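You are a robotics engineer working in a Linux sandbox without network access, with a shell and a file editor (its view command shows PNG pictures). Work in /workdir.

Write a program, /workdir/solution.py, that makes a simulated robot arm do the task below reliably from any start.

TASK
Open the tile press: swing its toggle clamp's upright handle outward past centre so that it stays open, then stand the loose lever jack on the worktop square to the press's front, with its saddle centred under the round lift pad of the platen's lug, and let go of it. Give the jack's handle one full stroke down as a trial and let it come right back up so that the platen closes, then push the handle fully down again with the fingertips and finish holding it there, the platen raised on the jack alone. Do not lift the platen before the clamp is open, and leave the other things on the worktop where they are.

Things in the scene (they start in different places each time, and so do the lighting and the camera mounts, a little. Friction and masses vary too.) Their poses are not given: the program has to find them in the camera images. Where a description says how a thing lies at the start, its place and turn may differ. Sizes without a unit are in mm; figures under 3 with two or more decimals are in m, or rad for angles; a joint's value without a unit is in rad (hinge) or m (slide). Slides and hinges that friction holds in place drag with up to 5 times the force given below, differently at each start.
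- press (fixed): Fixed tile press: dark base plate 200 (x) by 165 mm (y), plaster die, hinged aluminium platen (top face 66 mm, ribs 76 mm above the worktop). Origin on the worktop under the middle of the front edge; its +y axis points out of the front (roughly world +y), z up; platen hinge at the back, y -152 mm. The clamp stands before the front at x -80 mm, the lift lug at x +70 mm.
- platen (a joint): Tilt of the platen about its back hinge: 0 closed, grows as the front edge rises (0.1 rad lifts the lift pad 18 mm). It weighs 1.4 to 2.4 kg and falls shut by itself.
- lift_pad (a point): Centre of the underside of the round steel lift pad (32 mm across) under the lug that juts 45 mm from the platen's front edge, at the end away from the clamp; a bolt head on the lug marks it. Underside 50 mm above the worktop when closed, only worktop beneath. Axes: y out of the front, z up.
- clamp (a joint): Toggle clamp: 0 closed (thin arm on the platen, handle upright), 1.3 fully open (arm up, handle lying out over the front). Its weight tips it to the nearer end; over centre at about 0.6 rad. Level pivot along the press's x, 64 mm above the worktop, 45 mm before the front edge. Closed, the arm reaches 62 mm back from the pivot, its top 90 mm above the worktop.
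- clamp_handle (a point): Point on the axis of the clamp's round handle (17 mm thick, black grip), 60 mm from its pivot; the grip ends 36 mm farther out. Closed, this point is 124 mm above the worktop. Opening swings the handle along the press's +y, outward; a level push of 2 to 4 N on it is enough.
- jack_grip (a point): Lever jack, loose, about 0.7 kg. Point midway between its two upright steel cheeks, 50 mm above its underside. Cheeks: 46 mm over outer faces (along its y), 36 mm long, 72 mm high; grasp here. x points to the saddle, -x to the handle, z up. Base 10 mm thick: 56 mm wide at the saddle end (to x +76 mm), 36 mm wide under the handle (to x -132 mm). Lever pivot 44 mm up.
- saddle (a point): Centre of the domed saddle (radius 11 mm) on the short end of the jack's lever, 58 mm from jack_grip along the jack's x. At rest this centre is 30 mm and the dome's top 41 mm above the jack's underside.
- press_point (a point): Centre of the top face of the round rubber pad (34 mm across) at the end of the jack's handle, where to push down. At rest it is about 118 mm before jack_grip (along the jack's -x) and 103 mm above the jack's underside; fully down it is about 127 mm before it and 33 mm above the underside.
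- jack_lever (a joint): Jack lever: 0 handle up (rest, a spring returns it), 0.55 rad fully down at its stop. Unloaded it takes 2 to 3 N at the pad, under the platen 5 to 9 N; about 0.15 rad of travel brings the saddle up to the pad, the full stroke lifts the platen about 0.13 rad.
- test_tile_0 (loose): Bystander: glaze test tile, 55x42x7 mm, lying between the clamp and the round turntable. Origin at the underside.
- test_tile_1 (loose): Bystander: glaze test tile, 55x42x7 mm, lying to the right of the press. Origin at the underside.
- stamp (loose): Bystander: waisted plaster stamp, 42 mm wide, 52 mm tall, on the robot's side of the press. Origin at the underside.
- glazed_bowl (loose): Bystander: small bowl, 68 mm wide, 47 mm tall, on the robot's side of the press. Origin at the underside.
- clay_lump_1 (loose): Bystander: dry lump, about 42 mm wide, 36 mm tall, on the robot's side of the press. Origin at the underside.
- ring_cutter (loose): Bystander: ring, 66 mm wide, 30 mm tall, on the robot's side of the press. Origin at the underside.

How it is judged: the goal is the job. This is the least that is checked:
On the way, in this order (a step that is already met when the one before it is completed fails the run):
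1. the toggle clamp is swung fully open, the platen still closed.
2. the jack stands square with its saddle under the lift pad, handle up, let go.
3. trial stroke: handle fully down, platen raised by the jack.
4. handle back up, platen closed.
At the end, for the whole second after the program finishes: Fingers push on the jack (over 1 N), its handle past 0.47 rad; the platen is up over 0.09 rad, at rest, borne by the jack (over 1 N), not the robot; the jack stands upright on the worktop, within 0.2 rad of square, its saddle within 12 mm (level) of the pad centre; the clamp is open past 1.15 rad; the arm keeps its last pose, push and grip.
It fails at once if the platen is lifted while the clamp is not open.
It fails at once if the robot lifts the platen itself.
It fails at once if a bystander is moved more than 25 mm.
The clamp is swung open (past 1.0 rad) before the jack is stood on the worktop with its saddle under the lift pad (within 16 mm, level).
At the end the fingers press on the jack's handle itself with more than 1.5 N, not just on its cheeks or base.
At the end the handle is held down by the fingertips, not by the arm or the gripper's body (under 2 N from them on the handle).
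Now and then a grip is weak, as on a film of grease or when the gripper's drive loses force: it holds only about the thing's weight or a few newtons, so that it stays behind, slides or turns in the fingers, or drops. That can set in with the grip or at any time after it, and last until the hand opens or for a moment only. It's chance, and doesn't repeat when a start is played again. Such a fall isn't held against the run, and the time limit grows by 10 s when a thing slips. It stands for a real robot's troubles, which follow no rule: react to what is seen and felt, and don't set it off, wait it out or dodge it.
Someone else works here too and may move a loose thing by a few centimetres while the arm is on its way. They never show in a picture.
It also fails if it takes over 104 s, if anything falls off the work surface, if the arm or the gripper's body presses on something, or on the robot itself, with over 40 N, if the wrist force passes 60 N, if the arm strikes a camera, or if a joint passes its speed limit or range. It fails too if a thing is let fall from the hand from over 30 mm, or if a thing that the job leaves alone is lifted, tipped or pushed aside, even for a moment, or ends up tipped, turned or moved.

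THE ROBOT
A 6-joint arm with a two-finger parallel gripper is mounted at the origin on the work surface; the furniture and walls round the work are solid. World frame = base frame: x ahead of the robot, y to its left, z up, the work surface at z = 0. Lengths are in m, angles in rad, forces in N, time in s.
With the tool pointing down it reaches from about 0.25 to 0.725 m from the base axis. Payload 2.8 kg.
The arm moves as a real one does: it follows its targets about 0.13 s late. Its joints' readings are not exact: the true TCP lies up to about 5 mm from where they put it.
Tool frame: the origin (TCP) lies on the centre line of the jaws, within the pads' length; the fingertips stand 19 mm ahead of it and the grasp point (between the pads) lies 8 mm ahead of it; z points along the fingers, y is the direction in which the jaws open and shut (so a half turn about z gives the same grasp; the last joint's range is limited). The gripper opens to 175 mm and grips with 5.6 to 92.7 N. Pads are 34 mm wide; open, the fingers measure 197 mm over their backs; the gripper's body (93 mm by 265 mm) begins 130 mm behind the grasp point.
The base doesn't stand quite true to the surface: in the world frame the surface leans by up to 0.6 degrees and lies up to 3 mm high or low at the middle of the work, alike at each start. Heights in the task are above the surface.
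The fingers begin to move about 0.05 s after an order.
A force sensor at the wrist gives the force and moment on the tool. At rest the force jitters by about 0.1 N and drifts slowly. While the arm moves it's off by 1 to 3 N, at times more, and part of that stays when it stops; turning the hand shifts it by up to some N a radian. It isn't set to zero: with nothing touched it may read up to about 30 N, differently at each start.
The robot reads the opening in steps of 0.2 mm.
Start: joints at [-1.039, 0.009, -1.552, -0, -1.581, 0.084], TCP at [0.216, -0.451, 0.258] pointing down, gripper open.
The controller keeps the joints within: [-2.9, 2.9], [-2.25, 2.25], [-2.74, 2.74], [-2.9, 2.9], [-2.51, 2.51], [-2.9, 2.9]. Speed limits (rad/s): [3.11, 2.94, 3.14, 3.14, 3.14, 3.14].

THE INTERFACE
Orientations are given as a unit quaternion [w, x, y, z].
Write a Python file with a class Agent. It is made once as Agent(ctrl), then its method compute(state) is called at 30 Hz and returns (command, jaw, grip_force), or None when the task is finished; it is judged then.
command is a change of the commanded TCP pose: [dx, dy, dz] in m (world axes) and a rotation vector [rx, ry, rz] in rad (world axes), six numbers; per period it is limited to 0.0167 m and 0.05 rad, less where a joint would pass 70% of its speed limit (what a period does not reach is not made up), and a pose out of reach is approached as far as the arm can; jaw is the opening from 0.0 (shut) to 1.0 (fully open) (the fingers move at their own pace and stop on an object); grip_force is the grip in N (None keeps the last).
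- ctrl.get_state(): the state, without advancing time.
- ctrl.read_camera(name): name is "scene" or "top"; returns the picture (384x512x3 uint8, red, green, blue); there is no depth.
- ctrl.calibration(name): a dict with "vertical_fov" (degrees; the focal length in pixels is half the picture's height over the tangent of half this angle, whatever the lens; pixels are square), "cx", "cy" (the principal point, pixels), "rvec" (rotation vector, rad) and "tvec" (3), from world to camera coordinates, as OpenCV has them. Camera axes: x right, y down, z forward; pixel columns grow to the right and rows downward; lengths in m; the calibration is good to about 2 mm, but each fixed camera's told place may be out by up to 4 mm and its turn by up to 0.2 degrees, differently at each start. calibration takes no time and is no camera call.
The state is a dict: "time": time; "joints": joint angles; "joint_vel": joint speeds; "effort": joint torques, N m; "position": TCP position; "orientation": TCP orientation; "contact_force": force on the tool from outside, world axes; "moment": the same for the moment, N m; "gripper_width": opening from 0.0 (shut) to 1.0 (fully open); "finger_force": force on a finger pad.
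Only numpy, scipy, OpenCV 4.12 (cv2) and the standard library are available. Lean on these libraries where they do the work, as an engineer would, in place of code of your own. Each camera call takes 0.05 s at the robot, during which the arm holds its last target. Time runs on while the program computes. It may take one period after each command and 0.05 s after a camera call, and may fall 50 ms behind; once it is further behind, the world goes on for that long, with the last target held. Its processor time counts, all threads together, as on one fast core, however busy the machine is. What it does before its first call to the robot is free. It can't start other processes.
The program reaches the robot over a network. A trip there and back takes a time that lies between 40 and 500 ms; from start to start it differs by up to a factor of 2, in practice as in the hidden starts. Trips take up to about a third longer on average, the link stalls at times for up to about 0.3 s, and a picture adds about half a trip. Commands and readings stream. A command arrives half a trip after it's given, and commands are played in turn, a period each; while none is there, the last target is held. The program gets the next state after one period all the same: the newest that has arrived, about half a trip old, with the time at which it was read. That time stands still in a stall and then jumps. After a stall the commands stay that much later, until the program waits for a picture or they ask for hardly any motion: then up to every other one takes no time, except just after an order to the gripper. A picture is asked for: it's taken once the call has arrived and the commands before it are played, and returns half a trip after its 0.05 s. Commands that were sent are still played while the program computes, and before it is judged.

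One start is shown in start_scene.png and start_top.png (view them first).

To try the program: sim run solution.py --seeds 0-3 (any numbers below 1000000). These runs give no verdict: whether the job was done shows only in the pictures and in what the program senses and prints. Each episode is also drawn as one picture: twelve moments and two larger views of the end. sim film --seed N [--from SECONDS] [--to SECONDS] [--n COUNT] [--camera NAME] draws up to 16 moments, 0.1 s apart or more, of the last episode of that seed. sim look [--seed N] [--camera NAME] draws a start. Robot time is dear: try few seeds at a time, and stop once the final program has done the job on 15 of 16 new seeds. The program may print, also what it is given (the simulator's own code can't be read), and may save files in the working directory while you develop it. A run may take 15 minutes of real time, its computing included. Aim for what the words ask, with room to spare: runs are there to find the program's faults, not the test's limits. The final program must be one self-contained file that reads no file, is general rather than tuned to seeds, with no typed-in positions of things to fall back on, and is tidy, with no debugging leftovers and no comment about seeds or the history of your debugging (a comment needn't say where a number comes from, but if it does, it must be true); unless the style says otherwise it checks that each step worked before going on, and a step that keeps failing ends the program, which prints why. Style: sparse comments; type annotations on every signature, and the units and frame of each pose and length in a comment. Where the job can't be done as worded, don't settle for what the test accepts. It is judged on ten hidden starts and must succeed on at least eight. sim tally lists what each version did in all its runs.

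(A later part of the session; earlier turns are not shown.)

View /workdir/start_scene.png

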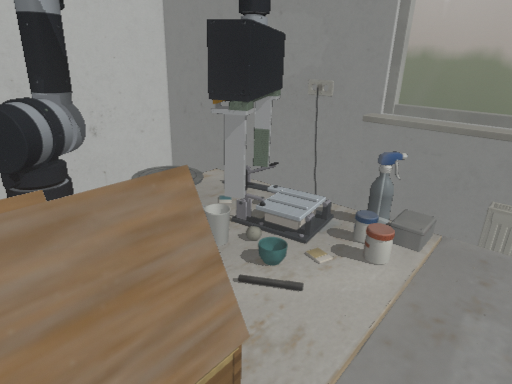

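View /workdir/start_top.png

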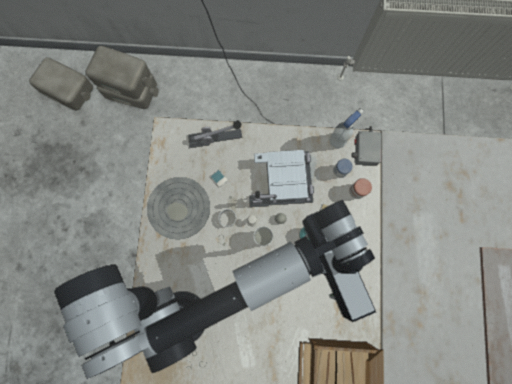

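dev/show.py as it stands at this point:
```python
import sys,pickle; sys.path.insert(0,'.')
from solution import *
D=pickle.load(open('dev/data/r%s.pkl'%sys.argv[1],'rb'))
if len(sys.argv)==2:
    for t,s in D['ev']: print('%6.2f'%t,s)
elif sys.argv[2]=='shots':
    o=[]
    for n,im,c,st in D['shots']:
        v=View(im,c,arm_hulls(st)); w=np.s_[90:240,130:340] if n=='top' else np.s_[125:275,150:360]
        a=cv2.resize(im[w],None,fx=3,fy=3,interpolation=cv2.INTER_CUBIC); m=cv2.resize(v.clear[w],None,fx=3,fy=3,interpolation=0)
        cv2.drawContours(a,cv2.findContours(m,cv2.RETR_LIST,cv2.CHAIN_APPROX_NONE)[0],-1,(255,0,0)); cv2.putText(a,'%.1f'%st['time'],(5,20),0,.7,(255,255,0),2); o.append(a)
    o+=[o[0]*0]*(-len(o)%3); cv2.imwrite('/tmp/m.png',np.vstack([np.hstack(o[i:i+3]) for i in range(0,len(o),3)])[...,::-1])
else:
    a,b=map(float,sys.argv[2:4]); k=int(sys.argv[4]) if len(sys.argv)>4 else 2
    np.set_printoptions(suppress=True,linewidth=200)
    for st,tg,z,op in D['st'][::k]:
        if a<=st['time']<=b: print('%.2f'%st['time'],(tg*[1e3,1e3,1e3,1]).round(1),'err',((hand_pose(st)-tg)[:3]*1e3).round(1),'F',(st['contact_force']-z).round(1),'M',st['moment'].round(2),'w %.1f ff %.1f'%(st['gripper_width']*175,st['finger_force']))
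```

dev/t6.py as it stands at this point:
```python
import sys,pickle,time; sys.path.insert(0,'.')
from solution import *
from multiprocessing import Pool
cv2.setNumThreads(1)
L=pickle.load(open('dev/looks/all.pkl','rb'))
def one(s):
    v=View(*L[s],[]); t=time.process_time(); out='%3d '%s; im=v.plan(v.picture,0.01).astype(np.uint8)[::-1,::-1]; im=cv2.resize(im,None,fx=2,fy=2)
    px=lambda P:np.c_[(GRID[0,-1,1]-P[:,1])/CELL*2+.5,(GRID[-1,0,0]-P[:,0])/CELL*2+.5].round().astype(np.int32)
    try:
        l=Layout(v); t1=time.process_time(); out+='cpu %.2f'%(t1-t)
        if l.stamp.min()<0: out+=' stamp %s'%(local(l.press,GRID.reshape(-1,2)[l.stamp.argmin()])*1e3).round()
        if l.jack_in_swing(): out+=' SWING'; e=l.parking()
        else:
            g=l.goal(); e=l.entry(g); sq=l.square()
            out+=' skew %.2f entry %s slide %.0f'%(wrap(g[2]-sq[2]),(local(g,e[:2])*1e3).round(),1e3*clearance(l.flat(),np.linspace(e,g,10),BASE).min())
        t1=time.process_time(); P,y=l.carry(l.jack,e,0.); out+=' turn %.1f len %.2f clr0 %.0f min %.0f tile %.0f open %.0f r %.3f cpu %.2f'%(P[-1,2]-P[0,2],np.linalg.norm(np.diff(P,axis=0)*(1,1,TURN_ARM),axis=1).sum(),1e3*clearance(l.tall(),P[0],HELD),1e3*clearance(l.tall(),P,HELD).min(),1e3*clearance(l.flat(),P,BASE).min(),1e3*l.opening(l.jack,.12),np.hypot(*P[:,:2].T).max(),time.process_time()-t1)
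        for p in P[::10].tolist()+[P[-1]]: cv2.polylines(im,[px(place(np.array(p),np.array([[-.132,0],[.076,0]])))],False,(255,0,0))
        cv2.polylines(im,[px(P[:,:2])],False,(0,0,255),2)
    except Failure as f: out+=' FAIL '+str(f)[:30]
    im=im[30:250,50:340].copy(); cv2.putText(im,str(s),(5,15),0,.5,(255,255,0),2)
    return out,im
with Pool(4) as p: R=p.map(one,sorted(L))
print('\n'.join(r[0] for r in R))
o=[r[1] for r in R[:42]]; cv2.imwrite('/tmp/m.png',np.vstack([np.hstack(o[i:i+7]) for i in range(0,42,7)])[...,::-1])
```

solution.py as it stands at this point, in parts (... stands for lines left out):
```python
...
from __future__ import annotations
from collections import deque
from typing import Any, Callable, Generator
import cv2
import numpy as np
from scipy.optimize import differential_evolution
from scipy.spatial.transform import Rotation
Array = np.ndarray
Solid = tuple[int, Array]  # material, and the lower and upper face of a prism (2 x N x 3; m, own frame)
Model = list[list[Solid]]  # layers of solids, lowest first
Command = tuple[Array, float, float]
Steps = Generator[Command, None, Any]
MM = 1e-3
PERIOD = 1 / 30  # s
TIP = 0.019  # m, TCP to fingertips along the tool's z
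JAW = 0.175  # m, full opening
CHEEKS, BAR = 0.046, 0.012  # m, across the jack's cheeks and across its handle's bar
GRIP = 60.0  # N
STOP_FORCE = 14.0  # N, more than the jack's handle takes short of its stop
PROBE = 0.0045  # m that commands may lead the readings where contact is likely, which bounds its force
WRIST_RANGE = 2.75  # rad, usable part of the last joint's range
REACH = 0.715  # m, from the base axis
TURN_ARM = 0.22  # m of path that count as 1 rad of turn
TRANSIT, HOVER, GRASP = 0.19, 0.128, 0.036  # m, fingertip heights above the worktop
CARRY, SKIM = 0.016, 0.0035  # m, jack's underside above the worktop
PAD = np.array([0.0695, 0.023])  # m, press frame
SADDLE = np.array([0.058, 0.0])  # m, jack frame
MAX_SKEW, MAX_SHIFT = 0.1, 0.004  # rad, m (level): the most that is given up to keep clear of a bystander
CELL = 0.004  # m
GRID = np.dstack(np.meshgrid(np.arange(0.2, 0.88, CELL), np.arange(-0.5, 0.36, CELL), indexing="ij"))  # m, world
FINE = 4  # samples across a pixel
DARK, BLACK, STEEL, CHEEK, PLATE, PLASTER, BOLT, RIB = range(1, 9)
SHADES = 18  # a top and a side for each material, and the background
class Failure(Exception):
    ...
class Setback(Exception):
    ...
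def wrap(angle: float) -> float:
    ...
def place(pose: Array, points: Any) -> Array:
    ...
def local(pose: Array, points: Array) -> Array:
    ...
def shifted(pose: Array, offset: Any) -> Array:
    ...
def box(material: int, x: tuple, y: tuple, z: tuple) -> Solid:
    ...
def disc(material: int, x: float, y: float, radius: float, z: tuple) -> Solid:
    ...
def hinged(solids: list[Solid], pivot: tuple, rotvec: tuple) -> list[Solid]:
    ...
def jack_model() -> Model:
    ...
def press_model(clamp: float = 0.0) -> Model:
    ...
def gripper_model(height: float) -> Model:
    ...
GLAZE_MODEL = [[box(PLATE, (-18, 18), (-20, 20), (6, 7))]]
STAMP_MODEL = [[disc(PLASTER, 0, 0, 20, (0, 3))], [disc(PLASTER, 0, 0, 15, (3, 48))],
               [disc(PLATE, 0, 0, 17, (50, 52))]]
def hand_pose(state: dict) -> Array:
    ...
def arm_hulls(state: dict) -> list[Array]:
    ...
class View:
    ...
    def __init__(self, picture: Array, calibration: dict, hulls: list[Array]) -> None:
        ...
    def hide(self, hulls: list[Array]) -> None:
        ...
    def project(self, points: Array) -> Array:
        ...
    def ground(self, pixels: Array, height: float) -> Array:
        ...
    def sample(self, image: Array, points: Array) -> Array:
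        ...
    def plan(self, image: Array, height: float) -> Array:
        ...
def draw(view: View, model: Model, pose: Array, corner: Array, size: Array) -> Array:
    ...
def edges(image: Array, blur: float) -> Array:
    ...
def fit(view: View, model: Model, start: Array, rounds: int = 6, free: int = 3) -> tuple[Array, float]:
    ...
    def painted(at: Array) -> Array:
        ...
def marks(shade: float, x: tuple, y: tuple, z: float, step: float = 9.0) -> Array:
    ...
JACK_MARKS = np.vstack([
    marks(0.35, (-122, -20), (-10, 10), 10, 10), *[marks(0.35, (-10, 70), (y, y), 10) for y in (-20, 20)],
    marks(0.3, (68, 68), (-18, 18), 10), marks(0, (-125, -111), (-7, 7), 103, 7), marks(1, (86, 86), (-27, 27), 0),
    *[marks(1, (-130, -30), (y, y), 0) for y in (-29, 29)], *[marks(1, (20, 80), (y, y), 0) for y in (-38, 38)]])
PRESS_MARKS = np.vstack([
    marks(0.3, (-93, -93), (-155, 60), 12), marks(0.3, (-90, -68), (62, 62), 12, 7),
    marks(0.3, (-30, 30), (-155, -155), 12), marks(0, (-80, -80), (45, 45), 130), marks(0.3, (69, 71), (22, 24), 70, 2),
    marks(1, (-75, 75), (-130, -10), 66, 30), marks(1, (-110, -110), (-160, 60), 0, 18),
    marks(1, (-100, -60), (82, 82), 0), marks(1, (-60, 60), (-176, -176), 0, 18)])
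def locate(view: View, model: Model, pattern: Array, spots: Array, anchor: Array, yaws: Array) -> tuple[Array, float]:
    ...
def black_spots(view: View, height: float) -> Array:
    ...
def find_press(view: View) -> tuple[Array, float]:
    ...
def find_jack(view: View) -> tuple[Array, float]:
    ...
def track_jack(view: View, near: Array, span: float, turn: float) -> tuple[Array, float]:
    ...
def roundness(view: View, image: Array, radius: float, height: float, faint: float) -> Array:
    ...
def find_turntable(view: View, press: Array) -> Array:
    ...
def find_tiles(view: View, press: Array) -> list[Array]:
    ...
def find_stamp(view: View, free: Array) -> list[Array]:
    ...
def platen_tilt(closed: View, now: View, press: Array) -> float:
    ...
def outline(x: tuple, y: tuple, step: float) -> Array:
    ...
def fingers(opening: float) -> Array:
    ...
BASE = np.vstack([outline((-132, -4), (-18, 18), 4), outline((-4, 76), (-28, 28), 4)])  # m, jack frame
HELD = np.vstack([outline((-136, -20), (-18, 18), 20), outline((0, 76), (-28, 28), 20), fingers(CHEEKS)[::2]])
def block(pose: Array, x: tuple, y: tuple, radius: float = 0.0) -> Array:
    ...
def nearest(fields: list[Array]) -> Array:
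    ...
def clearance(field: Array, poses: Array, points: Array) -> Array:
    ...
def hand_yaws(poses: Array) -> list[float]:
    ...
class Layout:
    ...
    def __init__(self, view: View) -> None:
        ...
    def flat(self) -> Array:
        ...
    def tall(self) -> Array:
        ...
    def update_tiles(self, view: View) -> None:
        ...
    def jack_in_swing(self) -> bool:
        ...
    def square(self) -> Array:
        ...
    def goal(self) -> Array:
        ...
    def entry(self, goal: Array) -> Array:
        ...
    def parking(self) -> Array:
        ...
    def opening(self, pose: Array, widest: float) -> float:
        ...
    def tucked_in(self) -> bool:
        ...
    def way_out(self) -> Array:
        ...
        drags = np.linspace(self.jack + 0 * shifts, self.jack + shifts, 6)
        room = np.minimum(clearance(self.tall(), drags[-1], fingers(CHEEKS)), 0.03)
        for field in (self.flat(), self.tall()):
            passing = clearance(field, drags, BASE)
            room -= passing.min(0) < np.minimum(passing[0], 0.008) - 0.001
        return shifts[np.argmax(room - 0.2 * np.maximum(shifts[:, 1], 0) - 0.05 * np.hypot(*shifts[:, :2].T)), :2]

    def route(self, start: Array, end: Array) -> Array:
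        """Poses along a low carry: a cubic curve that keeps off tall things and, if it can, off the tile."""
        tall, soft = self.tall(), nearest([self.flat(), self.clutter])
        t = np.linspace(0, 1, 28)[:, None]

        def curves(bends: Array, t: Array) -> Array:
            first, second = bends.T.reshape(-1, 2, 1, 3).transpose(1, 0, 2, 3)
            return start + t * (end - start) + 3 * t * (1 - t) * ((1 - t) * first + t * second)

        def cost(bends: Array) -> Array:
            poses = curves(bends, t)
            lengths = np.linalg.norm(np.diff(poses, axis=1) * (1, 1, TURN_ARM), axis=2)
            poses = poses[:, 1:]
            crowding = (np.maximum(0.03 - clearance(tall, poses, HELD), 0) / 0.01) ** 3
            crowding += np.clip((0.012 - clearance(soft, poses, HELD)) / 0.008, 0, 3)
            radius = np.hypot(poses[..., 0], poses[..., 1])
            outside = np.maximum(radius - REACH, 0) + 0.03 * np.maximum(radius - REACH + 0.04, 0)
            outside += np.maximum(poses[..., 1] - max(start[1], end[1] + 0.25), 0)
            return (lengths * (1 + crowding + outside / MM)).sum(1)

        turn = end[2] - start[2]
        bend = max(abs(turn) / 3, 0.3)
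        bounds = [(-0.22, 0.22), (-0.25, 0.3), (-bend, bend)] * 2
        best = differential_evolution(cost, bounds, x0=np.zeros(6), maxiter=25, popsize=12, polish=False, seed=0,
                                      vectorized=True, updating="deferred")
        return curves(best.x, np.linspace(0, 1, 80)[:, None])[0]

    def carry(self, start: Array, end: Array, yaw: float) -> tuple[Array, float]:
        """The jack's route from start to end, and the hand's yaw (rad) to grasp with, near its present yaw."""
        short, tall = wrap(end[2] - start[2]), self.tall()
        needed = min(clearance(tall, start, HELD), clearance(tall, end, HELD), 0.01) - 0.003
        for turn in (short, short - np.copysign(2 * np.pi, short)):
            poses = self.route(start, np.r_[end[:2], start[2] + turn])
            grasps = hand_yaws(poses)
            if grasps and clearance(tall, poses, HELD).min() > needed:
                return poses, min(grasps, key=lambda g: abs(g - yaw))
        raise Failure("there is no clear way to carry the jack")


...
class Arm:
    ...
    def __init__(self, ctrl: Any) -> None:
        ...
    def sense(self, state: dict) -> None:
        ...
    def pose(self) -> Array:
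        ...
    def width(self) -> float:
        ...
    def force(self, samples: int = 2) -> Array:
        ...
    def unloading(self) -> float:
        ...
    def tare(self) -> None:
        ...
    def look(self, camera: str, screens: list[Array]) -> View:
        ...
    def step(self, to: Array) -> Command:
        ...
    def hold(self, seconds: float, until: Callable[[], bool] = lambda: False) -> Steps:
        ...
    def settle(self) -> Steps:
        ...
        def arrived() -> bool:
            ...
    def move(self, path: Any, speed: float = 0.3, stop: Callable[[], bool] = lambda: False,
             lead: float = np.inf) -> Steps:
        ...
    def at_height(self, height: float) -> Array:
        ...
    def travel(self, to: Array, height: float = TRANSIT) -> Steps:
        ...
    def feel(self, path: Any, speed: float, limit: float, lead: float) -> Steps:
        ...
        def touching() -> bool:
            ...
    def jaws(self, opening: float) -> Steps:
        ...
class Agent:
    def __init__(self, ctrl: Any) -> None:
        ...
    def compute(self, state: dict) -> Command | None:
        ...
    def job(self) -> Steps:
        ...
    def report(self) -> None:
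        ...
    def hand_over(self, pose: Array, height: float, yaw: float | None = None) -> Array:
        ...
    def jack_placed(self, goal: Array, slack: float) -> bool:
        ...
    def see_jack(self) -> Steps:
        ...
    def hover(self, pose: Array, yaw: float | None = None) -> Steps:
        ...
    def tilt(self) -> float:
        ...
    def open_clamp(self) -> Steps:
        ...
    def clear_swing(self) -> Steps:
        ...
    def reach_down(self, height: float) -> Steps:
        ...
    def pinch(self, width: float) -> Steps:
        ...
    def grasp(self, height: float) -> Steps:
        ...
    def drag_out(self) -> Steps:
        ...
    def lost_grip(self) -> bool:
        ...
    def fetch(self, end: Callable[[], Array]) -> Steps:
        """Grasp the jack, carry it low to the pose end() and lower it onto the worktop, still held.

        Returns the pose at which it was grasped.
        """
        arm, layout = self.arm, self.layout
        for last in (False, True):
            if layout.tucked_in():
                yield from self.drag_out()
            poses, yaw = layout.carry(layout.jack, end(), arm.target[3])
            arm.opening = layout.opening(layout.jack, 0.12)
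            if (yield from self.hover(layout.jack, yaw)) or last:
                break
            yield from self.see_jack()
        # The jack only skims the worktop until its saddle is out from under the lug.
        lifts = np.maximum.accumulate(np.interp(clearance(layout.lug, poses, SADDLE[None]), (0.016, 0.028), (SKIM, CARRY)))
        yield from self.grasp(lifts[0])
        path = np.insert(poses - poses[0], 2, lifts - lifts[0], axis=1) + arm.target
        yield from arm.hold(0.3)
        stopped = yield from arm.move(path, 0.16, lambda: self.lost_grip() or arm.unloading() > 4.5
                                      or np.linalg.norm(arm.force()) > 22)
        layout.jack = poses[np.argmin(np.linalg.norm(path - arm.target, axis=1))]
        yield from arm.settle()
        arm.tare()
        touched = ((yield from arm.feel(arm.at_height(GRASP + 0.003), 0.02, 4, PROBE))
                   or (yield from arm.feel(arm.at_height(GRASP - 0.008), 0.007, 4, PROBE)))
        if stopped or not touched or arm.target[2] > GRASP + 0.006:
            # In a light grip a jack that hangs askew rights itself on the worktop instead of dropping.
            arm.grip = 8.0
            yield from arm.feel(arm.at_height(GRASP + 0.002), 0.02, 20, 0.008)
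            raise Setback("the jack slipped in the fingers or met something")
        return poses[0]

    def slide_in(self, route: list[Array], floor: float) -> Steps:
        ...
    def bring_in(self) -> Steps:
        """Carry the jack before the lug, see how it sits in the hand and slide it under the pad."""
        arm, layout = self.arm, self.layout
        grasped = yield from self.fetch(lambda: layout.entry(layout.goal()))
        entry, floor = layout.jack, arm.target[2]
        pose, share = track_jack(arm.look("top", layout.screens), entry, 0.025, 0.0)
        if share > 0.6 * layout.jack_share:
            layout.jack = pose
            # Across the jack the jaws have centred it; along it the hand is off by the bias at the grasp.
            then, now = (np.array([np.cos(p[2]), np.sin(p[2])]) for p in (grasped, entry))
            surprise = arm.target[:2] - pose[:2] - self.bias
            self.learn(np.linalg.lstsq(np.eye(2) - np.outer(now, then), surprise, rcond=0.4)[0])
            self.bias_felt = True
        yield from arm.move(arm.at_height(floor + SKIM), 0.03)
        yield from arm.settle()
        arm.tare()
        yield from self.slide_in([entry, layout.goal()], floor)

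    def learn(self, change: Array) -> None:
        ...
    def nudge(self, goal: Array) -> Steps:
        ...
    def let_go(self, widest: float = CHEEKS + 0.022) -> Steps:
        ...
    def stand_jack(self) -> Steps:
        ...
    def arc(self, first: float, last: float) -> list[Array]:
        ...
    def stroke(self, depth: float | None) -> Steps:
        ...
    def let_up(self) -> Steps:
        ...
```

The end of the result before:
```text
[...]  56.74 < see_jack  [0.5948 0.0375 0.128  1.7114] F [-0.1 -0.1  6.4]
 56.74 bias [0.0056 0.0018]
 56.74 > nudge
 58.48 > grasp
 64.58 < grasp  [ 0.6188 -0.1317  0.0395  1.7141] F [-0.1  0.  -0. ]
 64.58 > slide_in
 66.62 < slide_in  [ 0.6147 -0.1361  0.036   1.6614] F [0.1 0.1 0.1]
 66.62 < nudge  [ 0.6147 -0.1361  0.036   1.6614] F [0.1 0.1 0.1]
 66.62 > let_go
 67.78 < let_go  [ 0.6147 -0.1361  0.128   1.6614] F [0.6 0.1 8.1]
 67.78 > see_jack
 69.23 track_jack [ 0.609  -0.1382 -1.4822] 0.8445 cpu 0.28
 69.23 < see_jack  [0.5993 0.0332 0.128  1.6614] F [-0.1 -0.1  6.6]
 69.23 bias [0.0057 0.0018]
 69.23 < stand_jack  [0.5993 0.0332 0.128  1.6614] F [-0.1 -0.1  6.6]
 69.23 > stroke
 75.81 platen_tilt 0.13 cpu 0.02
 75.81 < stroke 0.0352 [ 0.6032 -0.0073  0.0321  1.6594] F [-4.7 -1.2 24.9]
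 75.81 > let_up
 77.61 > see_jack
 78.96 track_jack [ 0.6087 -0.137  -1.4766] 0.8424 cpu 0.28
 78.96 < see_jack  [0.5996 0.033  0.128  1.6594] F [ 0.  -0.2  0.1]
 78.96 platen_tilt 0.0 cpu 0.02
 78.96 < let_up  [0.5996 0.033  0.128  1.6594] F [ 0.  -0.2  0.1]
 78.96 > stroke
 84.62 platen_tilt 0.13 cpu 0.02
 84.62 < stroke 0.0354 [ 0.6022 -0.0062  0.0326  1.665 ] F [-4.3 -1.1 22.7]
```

```bash
cd /workdir; python3 dev/show.py 8 43.8 50.8 3
```

```text
43.81 [ 615.6 -115.3   36.     1.7] err [-0.1 -0.   0.1] F [ 0.1 -0.1 -0. ] M [-0.22  0.14 -0.01] w 63.6 ff 0.0
43.92 [ 615.6 -115.3   36.     1.7] err [-0.1 -0.   0.1] F [ 0.2 -0.  -0.1] M [-0.22  0.13 -0.01] w 52.5 ff 0.0
44.02 [ 615.6 -115.3   36.3    1.7] err [-0.  -0.  -0.2] F [0.5 0.  1.5] M [-0.25 -0.02  0.04] w 45.8 ff 60.0
44.14 [ 615.6 -115.3   38.7    1.7] err [-0.  -0.  -2.6] F [-0.3 -0.   0.2] M [-0.19  0.16  0.04] w 45.8 ff 60.0
44.24 [ 615.6 -115.3   39.5    1.7] err [-0.  -0.  -3.4] F [-0.3 -0.   0.3] M [-0.19  0.17  0.05] w 45.8 ff 60.0
44.34 [ 615.6 -115.3   39.5    1.7] err [-0.  -0.  -3.4] F [-0.3 -0.   0.4] M [-0.2   0.16  0.04] w 45.8 ff 60.0
44.43 [ 615.6 -115.3   39.5    1.7] err [-0.  -0.  -3.4] F [ 0.1 -0.3 -2.3] M [-0.26  0.06  0.05] w 45.8 ff 60.0
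44.53 [ 615.6 -115.3   39.5    1.7] err [-0.8  0.1 -3.1] F [ 0.   0.2 -7.1] M [-0.3   0.14  0.01] w 45.8 ff 60.0
44.65 [ 615.6 -115.3   39.5    1.7] err [-1.4  0.2 -2.4] F [ 0.2  0.3 -6.8] M [-0.31  0.15 -0.01] w 45.8 ff 60.0
44.73 [ 615.6 -115.3   39.5    1.7] err [-1.   0.1 -1.6] F [ 0.4  0.2 -6.4] M [-0.32  0.12 -0.01] w 45.8 ff 60.0
44.84 [ 615.6 -115.3   39.5    1.7] err [-0.4 -0.1 -0.6] F [-0.1  0.4 -6.8] M [-0.31  0.1  -0.01] w 45.8 ff 60.0
44.92 [ 615.6 -115.3   39.5    1.7] err [-0.3 -0.2 -0.2] F [-0.2  0.1 -6.6] M [-0.31  0.11 -0.01] w 45.8 ff 60.0
45.04 [ 615.6 -115.3   39.5    1.7] err [-0.2 -0.2  0. ] F [-0.1 -0.1  0. ] M [-0.33  0.11 -0.01] w 45.8 ff 60.0
45.14 [ 615.6 -115.3   39.5    1.7] err [-0.1 -0.2  0.1] F [ 0.1 -0.1 -0.2] M [-0.31  0.12 -0.  ] w 45.8 ff 60.0
45.24 [ 615.6 -115.3   39.5    1.7] err [-0.1 -0.2  0.2] F [ 0.  -0.2  0.1] M [-0.3   0.12 -0.01] w 45.8 ff 60.0
45.33 [ 615.5 -114.9   39.5    1.7] err [ 0.  -0.7  0.2] F [ 0.1 -0.1 -0.1] M [-0.31  0.12 -0.01] w 45.8 ff 60.0
45.44 [ 614.7 -111.    39.5    1.7] err [ 0.8 -4.6  0.3] F [-0.1 -0.  -0.1] M [-0.32  0.13 -0.  ] w 45.8 ff 60.0
45.55 [ 613.2 -103.2   39.9    1.7] err [  2.3 -12.3  -0.2] F [ 0.1 -0.2 -0. ] M [-0.3   0.11 -0.01] w 45.8 ff 60.0
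45.64 [611.4 -93.6  46.8   1.7] err [  4.2 -22.   -6.8] F [-0.1  0.3 -0.5] M [-0.31  0.15  0.01] w 45.8 ff 60.0
45.74 [608.7 -79.5  52.    1.7] err [  7.1 -34.9 -10.8] F [ 1.1 -1.5  0.3] M [-0.57  0.   -0.  ] w 45.8 ff 60.0
45.84 [605.7 -63.7  52.    1.7] err [  8.1 -43.9 -10.4] F [-0.6 -0.5 -0.9] M [-0.44  0.22  0.01] w 45.8 ff 60.0
45.94 [602.7 -48.   52.    1.7] err [  9.5 -49.2  -6.3] F [ 1.  -1.4  1.4] M [-0.45  0.11 -0.  ] w 45.8 ff 60.0
46.04 [599.7 -32.3  52.    1.7] err [ 10.6 -51.2  -0.5] F [ 0.4 -1.2  2.1] M [-0.4  0.1 -0. ] w 45.8 ff 60.0
46.13 [596.7 -16.6  52.    1.7] err [ 10.8 -52.3   1.4] F [ 0.9  0.6 -0.2] M [-0.31  0.07  0.  ] w 45.8 ff 60.0
46.21 [593.8  -0.9  52.    1.7] err [ 10.3 -56.2   1.1] F [ 0.8 -0.  -0.8] M [-0.25  0.14  0.  ] w 45.8 ff 60.0
46.34 [590.9  14.9  52.    1.7] err [  8.5 -51.8   0.2] F [-1.1 -0.6  0.1] M [-0.32  0.12  0.01] w 45.8 ff 60.0
46.43 [589.   27.   52.    1.7] err [  8.2 -49.7   0.2] F [ 0.5 -0.9 -0.8] M [-0.32  0.1  -0.  ] w 45.8 ff 60.0
46.54 [592.3  11.3  52.    1.7] err [  2.1 -17.1   0.3] F [-0.8  0.3  1.3] M [-0.3   0.11 -0.01] w 45.8 ff 60.0
46.64 [595.4  -4.4  52.    1.7] err [-3.8 14.3  0.3] F [0.9 1.2 0.6] M [-0.3   0.11 -0.  ] w 45.8 ff 60.0
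46.74 [598.5 -20.1  52.    1.7] err [-9.  42.8  0.5] F [-0.4  7.8 -0.1] M [ 0.61  0.35 -0.01] w 45.8 ff 60.0
46.83 [601.6 -35.8  52.    1.7] err [-11.4  55.6   0.6] F [-1.5  3.8 -0.9] M [0.15 0.29 0.  ] w 45.8 ff 60.0
46.95 [604.6 -51.5  52.    1.7] err [-9.5 53.7  1.3] F [-0.5  1.8 -0.1] M [-0.28  0.12  0.  ] w 45.8 ff 60.0
47.04 [607.3 -65.7  52.    1.7] err [-8.4 51.6  1. ] F [ 1.  -0.2  0.7] M [-0.36  0.05 -0.  ] w 45.8 ff 60.0
47.11 [609.1 -75.7  52.    1.7] err [-8.7 50.4  0.5] F [0.8 0.  1.6] M [-0.35  0.14 -0.  ] w 45.8 ff 60.0
47.11 [610.  -81.5  52.    1.7] err [-9.5 56.1  0.5] F [0.8 0.  1.6] M [-0.35  0.14 -0.  ] w 45.8 ff 60.0
47.34 [609.8 -81.4  52.    1.7] err [-3.5 21.9  0. ] F [ 1.7 -2.9  2.7] M [-0.53  0.11 -0.15] w 45.8 ff 54.0
47.44 [609.8 -81.4  52.    1.7] err [-3.5 18.9 -0.2] F [-0.   1.  -0.6] M [-0.1   0.15 -0.01] w 45.8 ff 60.0
47.53 [609.8 -81.4  52.    1.7] err [-2.7 15.8  0.4] F [ 0.1  0.9 -0.3] M [-0.03  0.2  -0.  ] w 45.8 ff 60.0
47.64 [609.8 -81.4  52.    1.7] err [-0.3  6.8  0.7] F [ 1.8 -0.5 -0.6] M [-0.4   0.05 -0.01] w 45.8 ff 60.0
47.74 [609.8 -81.4  52.    1.7] err [0.1 0.7 0.2] F [-0.2 -1.2 -0.7] M [-0.52  0.08 -0.01] w 45.8 ff 60.0
47.83 [609.8 -81.4  52.    1.7] err [-0.2 -0.5 -0. ] F [ 0.1 -0.2  0. ] M [-0.37  0.14 -0.  ] w 45.8 ff 60.0
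47.92 [609.8 -81.4  51.2   1.7] err [-0.3 -0.5  0.8] F [0.1 0.3 0.1] M [-0.31  0.11 -0.02] w 45.8 ff 60.0
48.04 [609.8 -81.4  49.2   1.7] err [-0.3 -0.5  2.8] F [0.  0.2 0.1] M [-0.31  0.11 -0.01] w 45.8 ff 60.0
48.13 [609.8 -81.4  47.8   1.7] err [-0.3 -0.5  4.2] F [-0.   0.2  0.1] M [-0.3   0.12 -0.02] w 45.8 ff 60.0
48.24 [609.8 -81.4  47.6   1.7] err [-0.2 -0.5  4.4] F [-0.   0.3  0.3] M [-0.31  0.12 -0.01] w 45.8 ff 60.0
48.34 [609.8 -81.4  47.1   1.7] err [-0.3 -0.5  4.2] F [-0.6  0.2  0.2] M [-0.3   0.22 -0.  ] w 45.8 ff 60.0
48.44 [609.8 -81.4  46.2   1.7] err [ 0.7 -0.5  3.9] F [ 0.6 -0.1  0.4] M [-0.3   0.03 -0.01] w 45.8 ff 60.0
48.53 [609.8 -81.4  44.9   1.7] err [ 0.4 -0.5  4.1] F [0.1 0.5 0.7] M [-0.3   0.14 -0.  ] w 45.8 ff 60.0
48.63 [609.8 -81.4  43.9   1.7] err [ 0.1 -0.5  4.2] F [-0.1 -0.1  0. ] M [-0.3   0.13 -0.  ] w 45.8 ff 60.0
48.74 [609.8 -81.4  43.    1.7] err [ 0.1 -0.5  4.1] F [0.1 0.2 0.2] M [-0.3   0.11  0.01] w 45.8 ff 60.0
48.84 [609.8 -81.4  41.7   1.7] err [ 0.  -0.5  4. ] F [-0.1 -0.7  0.1] M [-0.37  0.14  0.01] w 45.8 ff 60.0
48.94 [609.8 -81.4  40.5   1.7] err [-0.1 -0.3  4.1] F [-0.6 -0.1  0.2] M [-0.3   0.14 -0.01] w 45.8 ff 60.0
49.04 [609.8 -81.4  39.4   1.7] err [-0.  -0.3  4.1] F [ 0.2 -0.1  0.3] M [-0.3   0.12 -0.01] w 45.8 ff 60.0
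49.14 [609.8 -81.4  38.8   1.7] err [ 0.  -0.3  3.6] F [0.1 0.  0.1] M [-0.3   0.11 -0.01] w 45.8 ff 60.0
49.24 [609.8 -81.5  39.4   1.7] err [ 0.1 -0.3  2.2] F [-1.  -1.1  7.3] M [0.31 0.43 0.1 ] w 45.8 ff 60.0
49.34 [609.8 -81.8  41.7   1.7] err [ 0.3 -0.  -0.7] F [-0.8 -1.1 10.2] M [0.49 0.52 0.13] w 45.8 ff 60.0
49.82 [609.8 -81.8  42.5   1.7] err [-0.3  0.3 -2.6] F [ 1.5 -0.   8.7] M [ 0.72 -0.3  -0.21] w 45.8 ff 60.0
49.92 [609.8 -81.8  45.1   1.7] err [-0.6  0.3 -5. ] F [1.2 0.6 6.8] M [ 0.7  -0.22 -0.16] w 45.8 ff 60.0
50.01 [609.8 -81.8  45.2   1.7] err [-0.8  0.4 -5. ] F [1.  0.4 5.1] M [ 0.47 -0.18 -0.13] w 45.8 ff 60.0
50.01 [609.8 -81.8  45.2   1.7] err [-0.8  0.4 -5. ] F [1.  0.4 5.1] M [ 0.47 -0.18 -0.13] w 45.8 ff 60.0
50.19 [609.8 -81.8  45.2   1.7] err [-1.5  0.4 -3. ] F [-0.6 -0.2  0.5] M [-0.3   0.17 -0.  ] w 45.8 ff 60.0
50.32 [609.8 -81.8  45.2   1.7] err [-0.6  0.3 -0.9] F [0.2 0.3 0.7] M [-0.31  0.08 -0.02] w 45.8 ff 60.0
50.41 [609.8 -81.8  45.2   1.7] err [-0.3  0.3 -0.3] F [-0.1  0.2  0.3] M [-0.31  0.11 -0.01] w 45.8 ff 60.0
50.52 [609.8 -81.8  45.2   1.7] err [-0.3  0.3 -0.1] F [0.  0.1 0.2] M [-0.31  0.13 -0.01] w 45.8 ff 60.0
50.59 [608.2 -81.5  45.2   1.7] err [ 1.4 -0.  -0. ] F [-0.   0.1 -0.1] M [-0.31  0.12 -0.01] w 45.8 ff 60.0
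50.73 [608.9 -85.   45.2   1.7] err [0.9 3.5 0.1] F [0.  0.1 0. ] M [-0.31  0.12 -0.02] w 45.8 ff 60.0
50.79 [609.7 -88.8  45.2   1.7] err [0.1 7.3 0.2] F [-0.   0.1 -0.3] M [-0.31  0.14 -0.  ] w 45.8 ff 60.0
```

```bash
cd /workdir; python3 - <<'E'
s=open('solution.py').read()
def rep(a,b):
    global s
    assert s.count(a)==1,(s.count(a),a); s=s.replace(a,b)
a=s.index("    def route(self"); b=s.index("    def carry(self")
s=s[:a]+'''    def route(self, start: Array, end: Array) -> Array:
        """Poses of a low carry from pose start to pose end, clear of tall things and if possible of the tile."""
        tall, soft = self.tall(), nearest([self.flat(), self.clutter])

        def curves(bends: Array, count: int) -> Array:
            """Cubic curves of poses, one for each column of two bends (m, m, rad; world)."""
            t = np.linspace(0, 1, count)[:, None]
            first, second = bends.T.reshape(-1, 2, 1, 3).transpose(1, 0, 2, 3)
            return start + t * (end - start) + 3 * t * (1 - t) * ((1 - t) * first + t * second)

        def cost(bends: Array) -> Array:
            poses = curves(bends, 36)
            lengths = np.linalg.norm(np.diff(poses, axis=1) * (1, 1, TURN_ARM), axis=2)
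            radius = np.hypot(poses[..., 0], poses[..., 1])
            outside = np.maximum(radius - REACH, 0) + 0.03 * np.maximum(radius - REACH + 0.04, 0)
            outside += np.maximum(poses[..., 1] - max(start[1], end[1] + 0.25), 0)
            toll = 1 + outside / MM + (np.maximum(0.03 - clearance(tall, poses, HELD), 0) / 0.01) ** 3
            toll += np.clip((0.015 - clearance(soft, poses, HELD)) / 0.008, 0, 3)
            return (lengths * (toll[:, 1:] + toll[:, :-1]) / 2).sum(1)

        bend = max(abs(end[2] - start[2]) / 3, 0.3)
        bounds = [(-0.22, 0.22), (-0.25, 0.3), (-bend, bend)] * 2
        best = differential_evolution(cost, bounds, x0=np.zeros(6), maxiter=35, popsize=12, polish=False, seed=0,
                                      vectorized=True, updating="deferred")
        return curves(best.x, 80)[0]

'''+s[b:]
rep("arm.target[2] > GRASP + 0.006:","arm.target[2] > GRASP + 0.003:")
rep("arm.feel(arm.at_height(GRASP + 0.002), 0.02, 20, 0.008)","arm.feel(arm.at_height(GRASP + 0.001), 0.02, 20, 0.008)")
rep("entry, 0.025, 0.0)","entry, 0.04, 0.0)")
open('solution.py','w').write(s)
t=open('dev/t6.py').read()
t=t.replace("g=l.goal();","l.clamp_open=True; g=l.goal();").replace("t1=time.process_time(); P,y","""
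        if l.tucked_in(): w=l.way_out(); l.jack=l.jack+np.r_[w,0]; out+=' TUCK %s %s'%(w.round(3),l.tucked_in())
        t1=time.process_time(); P,y""".lstrip('\n ')).replace("        for p in P[::10]","""        d=np.diff(P,axis=0)*(1,1,TURN_ARM); n=np.linalg.norm(d,axis=1); d/=n[:,None]; out+=' acc %.1f'%(.16**2*(np.linalg.norm(np.diff(d,axis=0),axis=1)/n[1:])[2:-2].max())
        for p in P[::10]""")
open('dev/t6.py','w').write(t)
E
export OMP_NUM_THREADS=1 OPENBLAS_NUM_THREADS=1; python3 dev/t6.py > /tmp/o.txt; grep 'FAIL\|TUCK\|SWING' /tmp/o.txt; echo; awk '{for(i=1;i<NF;i++){if($i=="min"&&$(i+1)<11||$i=="tile"&&$(i+1)<10||$i=="acc"&&$(i+1)>2){print;break}}}' /tmp/o.txt
cat > /tmp/b.py <<'E'
import sys,pickle; sys.path.insert(0,'.')
from solution import *
D=pickle.load(open('dev/data/r8.pkl','rb')); l=Layout(View(*D['shots'][0][1:3],[])); l.clamp_open=True
for off in ((-.022,.004),(-.035,0),(-.01,.025),(-.01,-.025),(-.055,0),(-.05,.003)):
    l.jack=shifted(l.goal(),off); P,y=l.carry(l.jack,l.entry(l.goal()),1.6); print(off,l.tucked_in(),np.linalg.norm(np.diff(P,axis=0)*(1,1,TURN_ARM),axis=1).sum().round(3))
E
python3 /tmp/b.py
```

```text
  7 cpu 2.20 SWING turn -2.7 len 0.65 clr0 26 min 26 tile -2 open 74 r 0.700 cpu 0.14 acc 0.6
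 11 cpu 3.00 FAIL a bystander lies where the jac
 29 cpu 1.50 stamp [30. 80.] FAIL a bystander lies where the jac
 39 cpu 1.50 skew 0.00 entry [-55.   0.] slide 26 TUCK [0.025 0.   ] False turn 3.0 len 0.76 clr0 32 min 17 tile 6 open 72 r 0.633 cpu 0.14 acc 0.2
 44 cpu 2.88 skew 0.00 entry [-55.   0.] slide 23 TUCK [0.05 0.  ] False turn 2.6 len 0.61 clr0 31 min 17 tile 16 open 74 r 0.628 cpu 0.15 acc 0.3
 47 cpu 1.86 stamp [-147.   74.] SWING turn -2.3 len 0.53 clr0 26 min 26 tile 19 open 120 r 0.650 cpu 0.11 acc 0.1
 63 cpu 1.92 stamp [30. 83.] FAIL a bystander lies where the jac
 70 cpu 1.74 FAIL a bystander lies where the jac
 73 cpu 1.72 stamp [-139.  139.] SWING turn -1.8 len 0.42 clr0 29 min 28 tile 67 open 120 r 0.614 cpu 0.12 acc 0.1
 81 cpu 1.54 SWING turn -2.2 len 0.51 clr0 35 min 27 tile 19 open 120 r 0.670 cpu 0.11 acc 0.1
 88 cpu 1.89 FAIL a bystander lies where the jac
 95 cpu 1.78 FAIL a bystander lies where the jac
 96 cpu 1.97 SWING turn -1.4 len 0.32 clr0 17 min 17 tile 35 open 120 r 0.648 cpu 0.11 acc 3.3
 97 cpu 2.77 stamp [-134.  132.] FAIL a bystander lies where the jac
107 cpu 1.90 FAIL a bystander lies where the jac
110 cpu 2.22 skew -0.09 entry [-20.  60.] slide 6 TUCK [0.025 0.   ] False turn 0.0 len 0.22 clr0 41 min 16 tile 45 open 86 r 0.691 cpu 0.09 acc 1.4

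  0 cpu 2.01 skew 0.00 entry [-55.   0.] slide 101 turn 1.6 len 0.47 clr0 7 min 7 tile 22 open 120 r 0.659 cpu 0.14 acc 0.8
  1 cpu 1.78 skew 0.00 entry [-52.  30.] slide 22 turn 1.9 len 0.43 clr0 47 min 14 tile 18 open 120 r 0.617 cpu 0.10 acc 2.5
  5 cpu 1.93 skew 0.00 entry [-55.  -0.] slide 44 turn 2.0 len 0.48 clr0 26 min 17 tile 16 open 120 r 0.618 cpu 0.10 acc 3.4
  7 cpu 2.20 SWING turn -2.7 len 0.65 clr0 26 min 26 tile -2 open 74 r 0.700 cpu 0.14 acc 0.6
  8 cpu 1.63 skew 0.00 entry [-55.  -0.] slide 62 turn 0.6 len 0.15 clr0 14 min 14 tile 61 open 120 r 0.630 cpu 0.12 acc 3.0
 10 cpu 1.65 skew 0.00 entry [-55.   0.] slide 86 turn -0.8 len 0.20 clr0 38 min 17 tile 37 open 120 r 0.644 cpu 0.11 acc 3.8
 15 cpu 1.95 skew 0.00 entry [-55.  -0.] slide 109 turn 0.0 len 0.07 clr0 78 min 17 tile 74 open 120 r 0.663 cpu 0.11 acc 9.7
 17 cpu 2.12 skew 0.00 entry [-55.   0.] slide 137 turn 0.1 len 0.13 clr0 21 min 17 tile 45 open 120 r 0.698 cpu 0.16 acc 6.0
 18 cpu 1.56 skew 0.00 entry [-55.   0.] slide 159 turn 0.0 len 0.13 clr0 19 min 17 tile 63 open 120 r 0.689 cpu 0.18 acc 3.7
 20 cpu 3.90 skew 0.06 entry [-20. -60.] slide 7 turn 3.5 len 0.89 clr0 28 min 13 tile -19 open 120 r 0.654 cpu 0.31 acc 0.1
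 31 cpu 1.92 skew 0.00 entry [-55.   0.] slide 73 turn -2.4 len 0.53 clr0 26 min 17 tile 18 open 120 r 0.675 cpu 0.19 acc 2.4
 34 cpu 1.84 skew 0.00 entry [-55.  -0.] slide 63 turn -0.6 len 0.20 clr0 35 min 17 tile 52 open 120 r 0.632 cpu 0.11 acc 5.1
 35 cpu 1.89 stamp [-140.  132.] skew 0.00 entry [-55.  -0.] slide 75 turn 0.7 len 0.21 clr0 20 min 17 tile 36 open 64 r 0.573 cpu 0.13 acc 2.6
 39 cpu 1.50 skew 0.00 entry [-55.   0.] slide 26 TUCK [0.025 0.   ] False turn 3.0 len 0.76 clr0 32 min 17 tile 6 open 72 r 0.633 cpu 0.14 acc 0.2
 41 cpu 1.71 skew 0.00 entry [-20.  60.] slide 19 turn -0.0 len 0.26 clr0 168 min 11 tile 51 open 120 r 0.688 cpu 0.09 acc 2.4
 45 cpu 3.78 skew 0.00 entry [-55.  -0.] slide 57 turn 0.0 len 0.15 clr0 114 min 17 tile 57 open 120 r 0.632 cpu 0.08 acc 2.4
 48 cpu 1.73 stamp [-53. 129.] skew -0.10 entry [-20.  60.] slide 6 turn -0.1 len 0.23 clr0 141 min 12 tile 36 open 120 r 0.661 cpu 0.10 acc 3.9
 49 cpu 2.86 skew 0.00 entry [-55.   0.] slide 102 turn 0.4 len 0.10 clr0 36 min 17 tile 54 open 120 r 0.678 cpu 0.15 acc 2.3
 50 cpu 2.08 skew 0.00 entry [-55.  -0.] slide 44 turn 0.1 len 0.14 clr0 86 min 17 tile 39 open 120 r 0.631 cpu 0.15 acc 5.0
 52 cpu 1.74 skew 0.00 entry [-55.   0.] slide 68 turn -0.6 len 0.20 clr0 116 min 17 tile 63 open 120 r 0.653 cpu 0.07 acc 2.5
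 59 cpu 1.62 skew 0.00 entry [-55.   0.] slide 69 turn 1.3 len 0.30 clr0 11 min 11 tile 34 open 82 r 0.560 cpu 0.11 acc 3.2
 61 cpu 1.50 skew 0.00 entry [-55.  -0.] slide 57 turn 1.1 len 0.27 clr0 7 min 7 tile 29 open 120 r 0.595 cpu 0.12 acc 3.0
 71 cpu 2.17 skew -0.10 entry [-20.  60.] slide 6 turn 0.3 len 0.09 clr0 21 min 16 tile 65 open 120 r 0.677 cpu 0.16 acc 2.6
 72 cpu 2.55 skew 0.00 entry [-55.   0.] slide 33 turn 1.5 len 0.34 clr0 20 min 17 tile 18 open 120 r 0.595 cpu 0.12 acc 2.1
 78 cpu 1.90 skew 0.00 entry [-55.   0.] slide 84 turn -3.0 len 0.69 clr0 3 min 3 tile 59 open 120 r 0.675 cpu 0.13 acc 0.8
 82 cpu 1.27 skew -0.10 entry [-20.  60.] slide 6 turn -2.0 len 0.49 clr0 47 min 12 tile 26 open 120 r 0.673 cpu 0.13 acc 2.5
 90 cpu 1.83 skew 0.00 entry [-55.   0.] slide 102 turn 2.4 len 0.53 clr0 43 min 17 tile 19 open 120 r 0.638 cpu 0.08 acc 2.1
 92 cpu 1.85 skew -0.10 entry [-20.  60.] slide 6 turn -1.3 len 0.40 clr0 13 min 13 tile 61 open 120 r 0.656 cpu 0.12 acc 3.4
 94 cpu 1.86 skew 0.00 entry [-55.   0.] slide 144 turn 0.3 len 0.19 clr0 10 min 10 tile 44 open 62 r 0.665 cpu 0.10 acc 0.2
 96 cpu 1.97 SWING turn -1.4 len 0.32 clr0 17 min 17 tile 35 open 120 r 0.648 cpu 0.11 acc 3.3
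100 cpu 2.42 skew 0.00 entry [-55.   0.] slide 106 turn 2.7 len 0.61 clr0 41 min 17 tile 16 open 120 r 0.674 cpu 0.11 acc 2.1
108 cpu 1.65 skew 0.00 entry [-55.   0.] slide 79 turn -1.1 len 0.24 clr0 36 min 17 tile 29 open 120 r 0.630 cpu 0.11 acc 3.4
(-0.022, 0.004) False 0.034
(-0.035, 0) False 0.02
(-0.01, 0.025) False 0.169
(-0.01, -0.025) False 0.24
(-0.055, 0) False 0.0
(-0.05, 0.003) False 0.006
```

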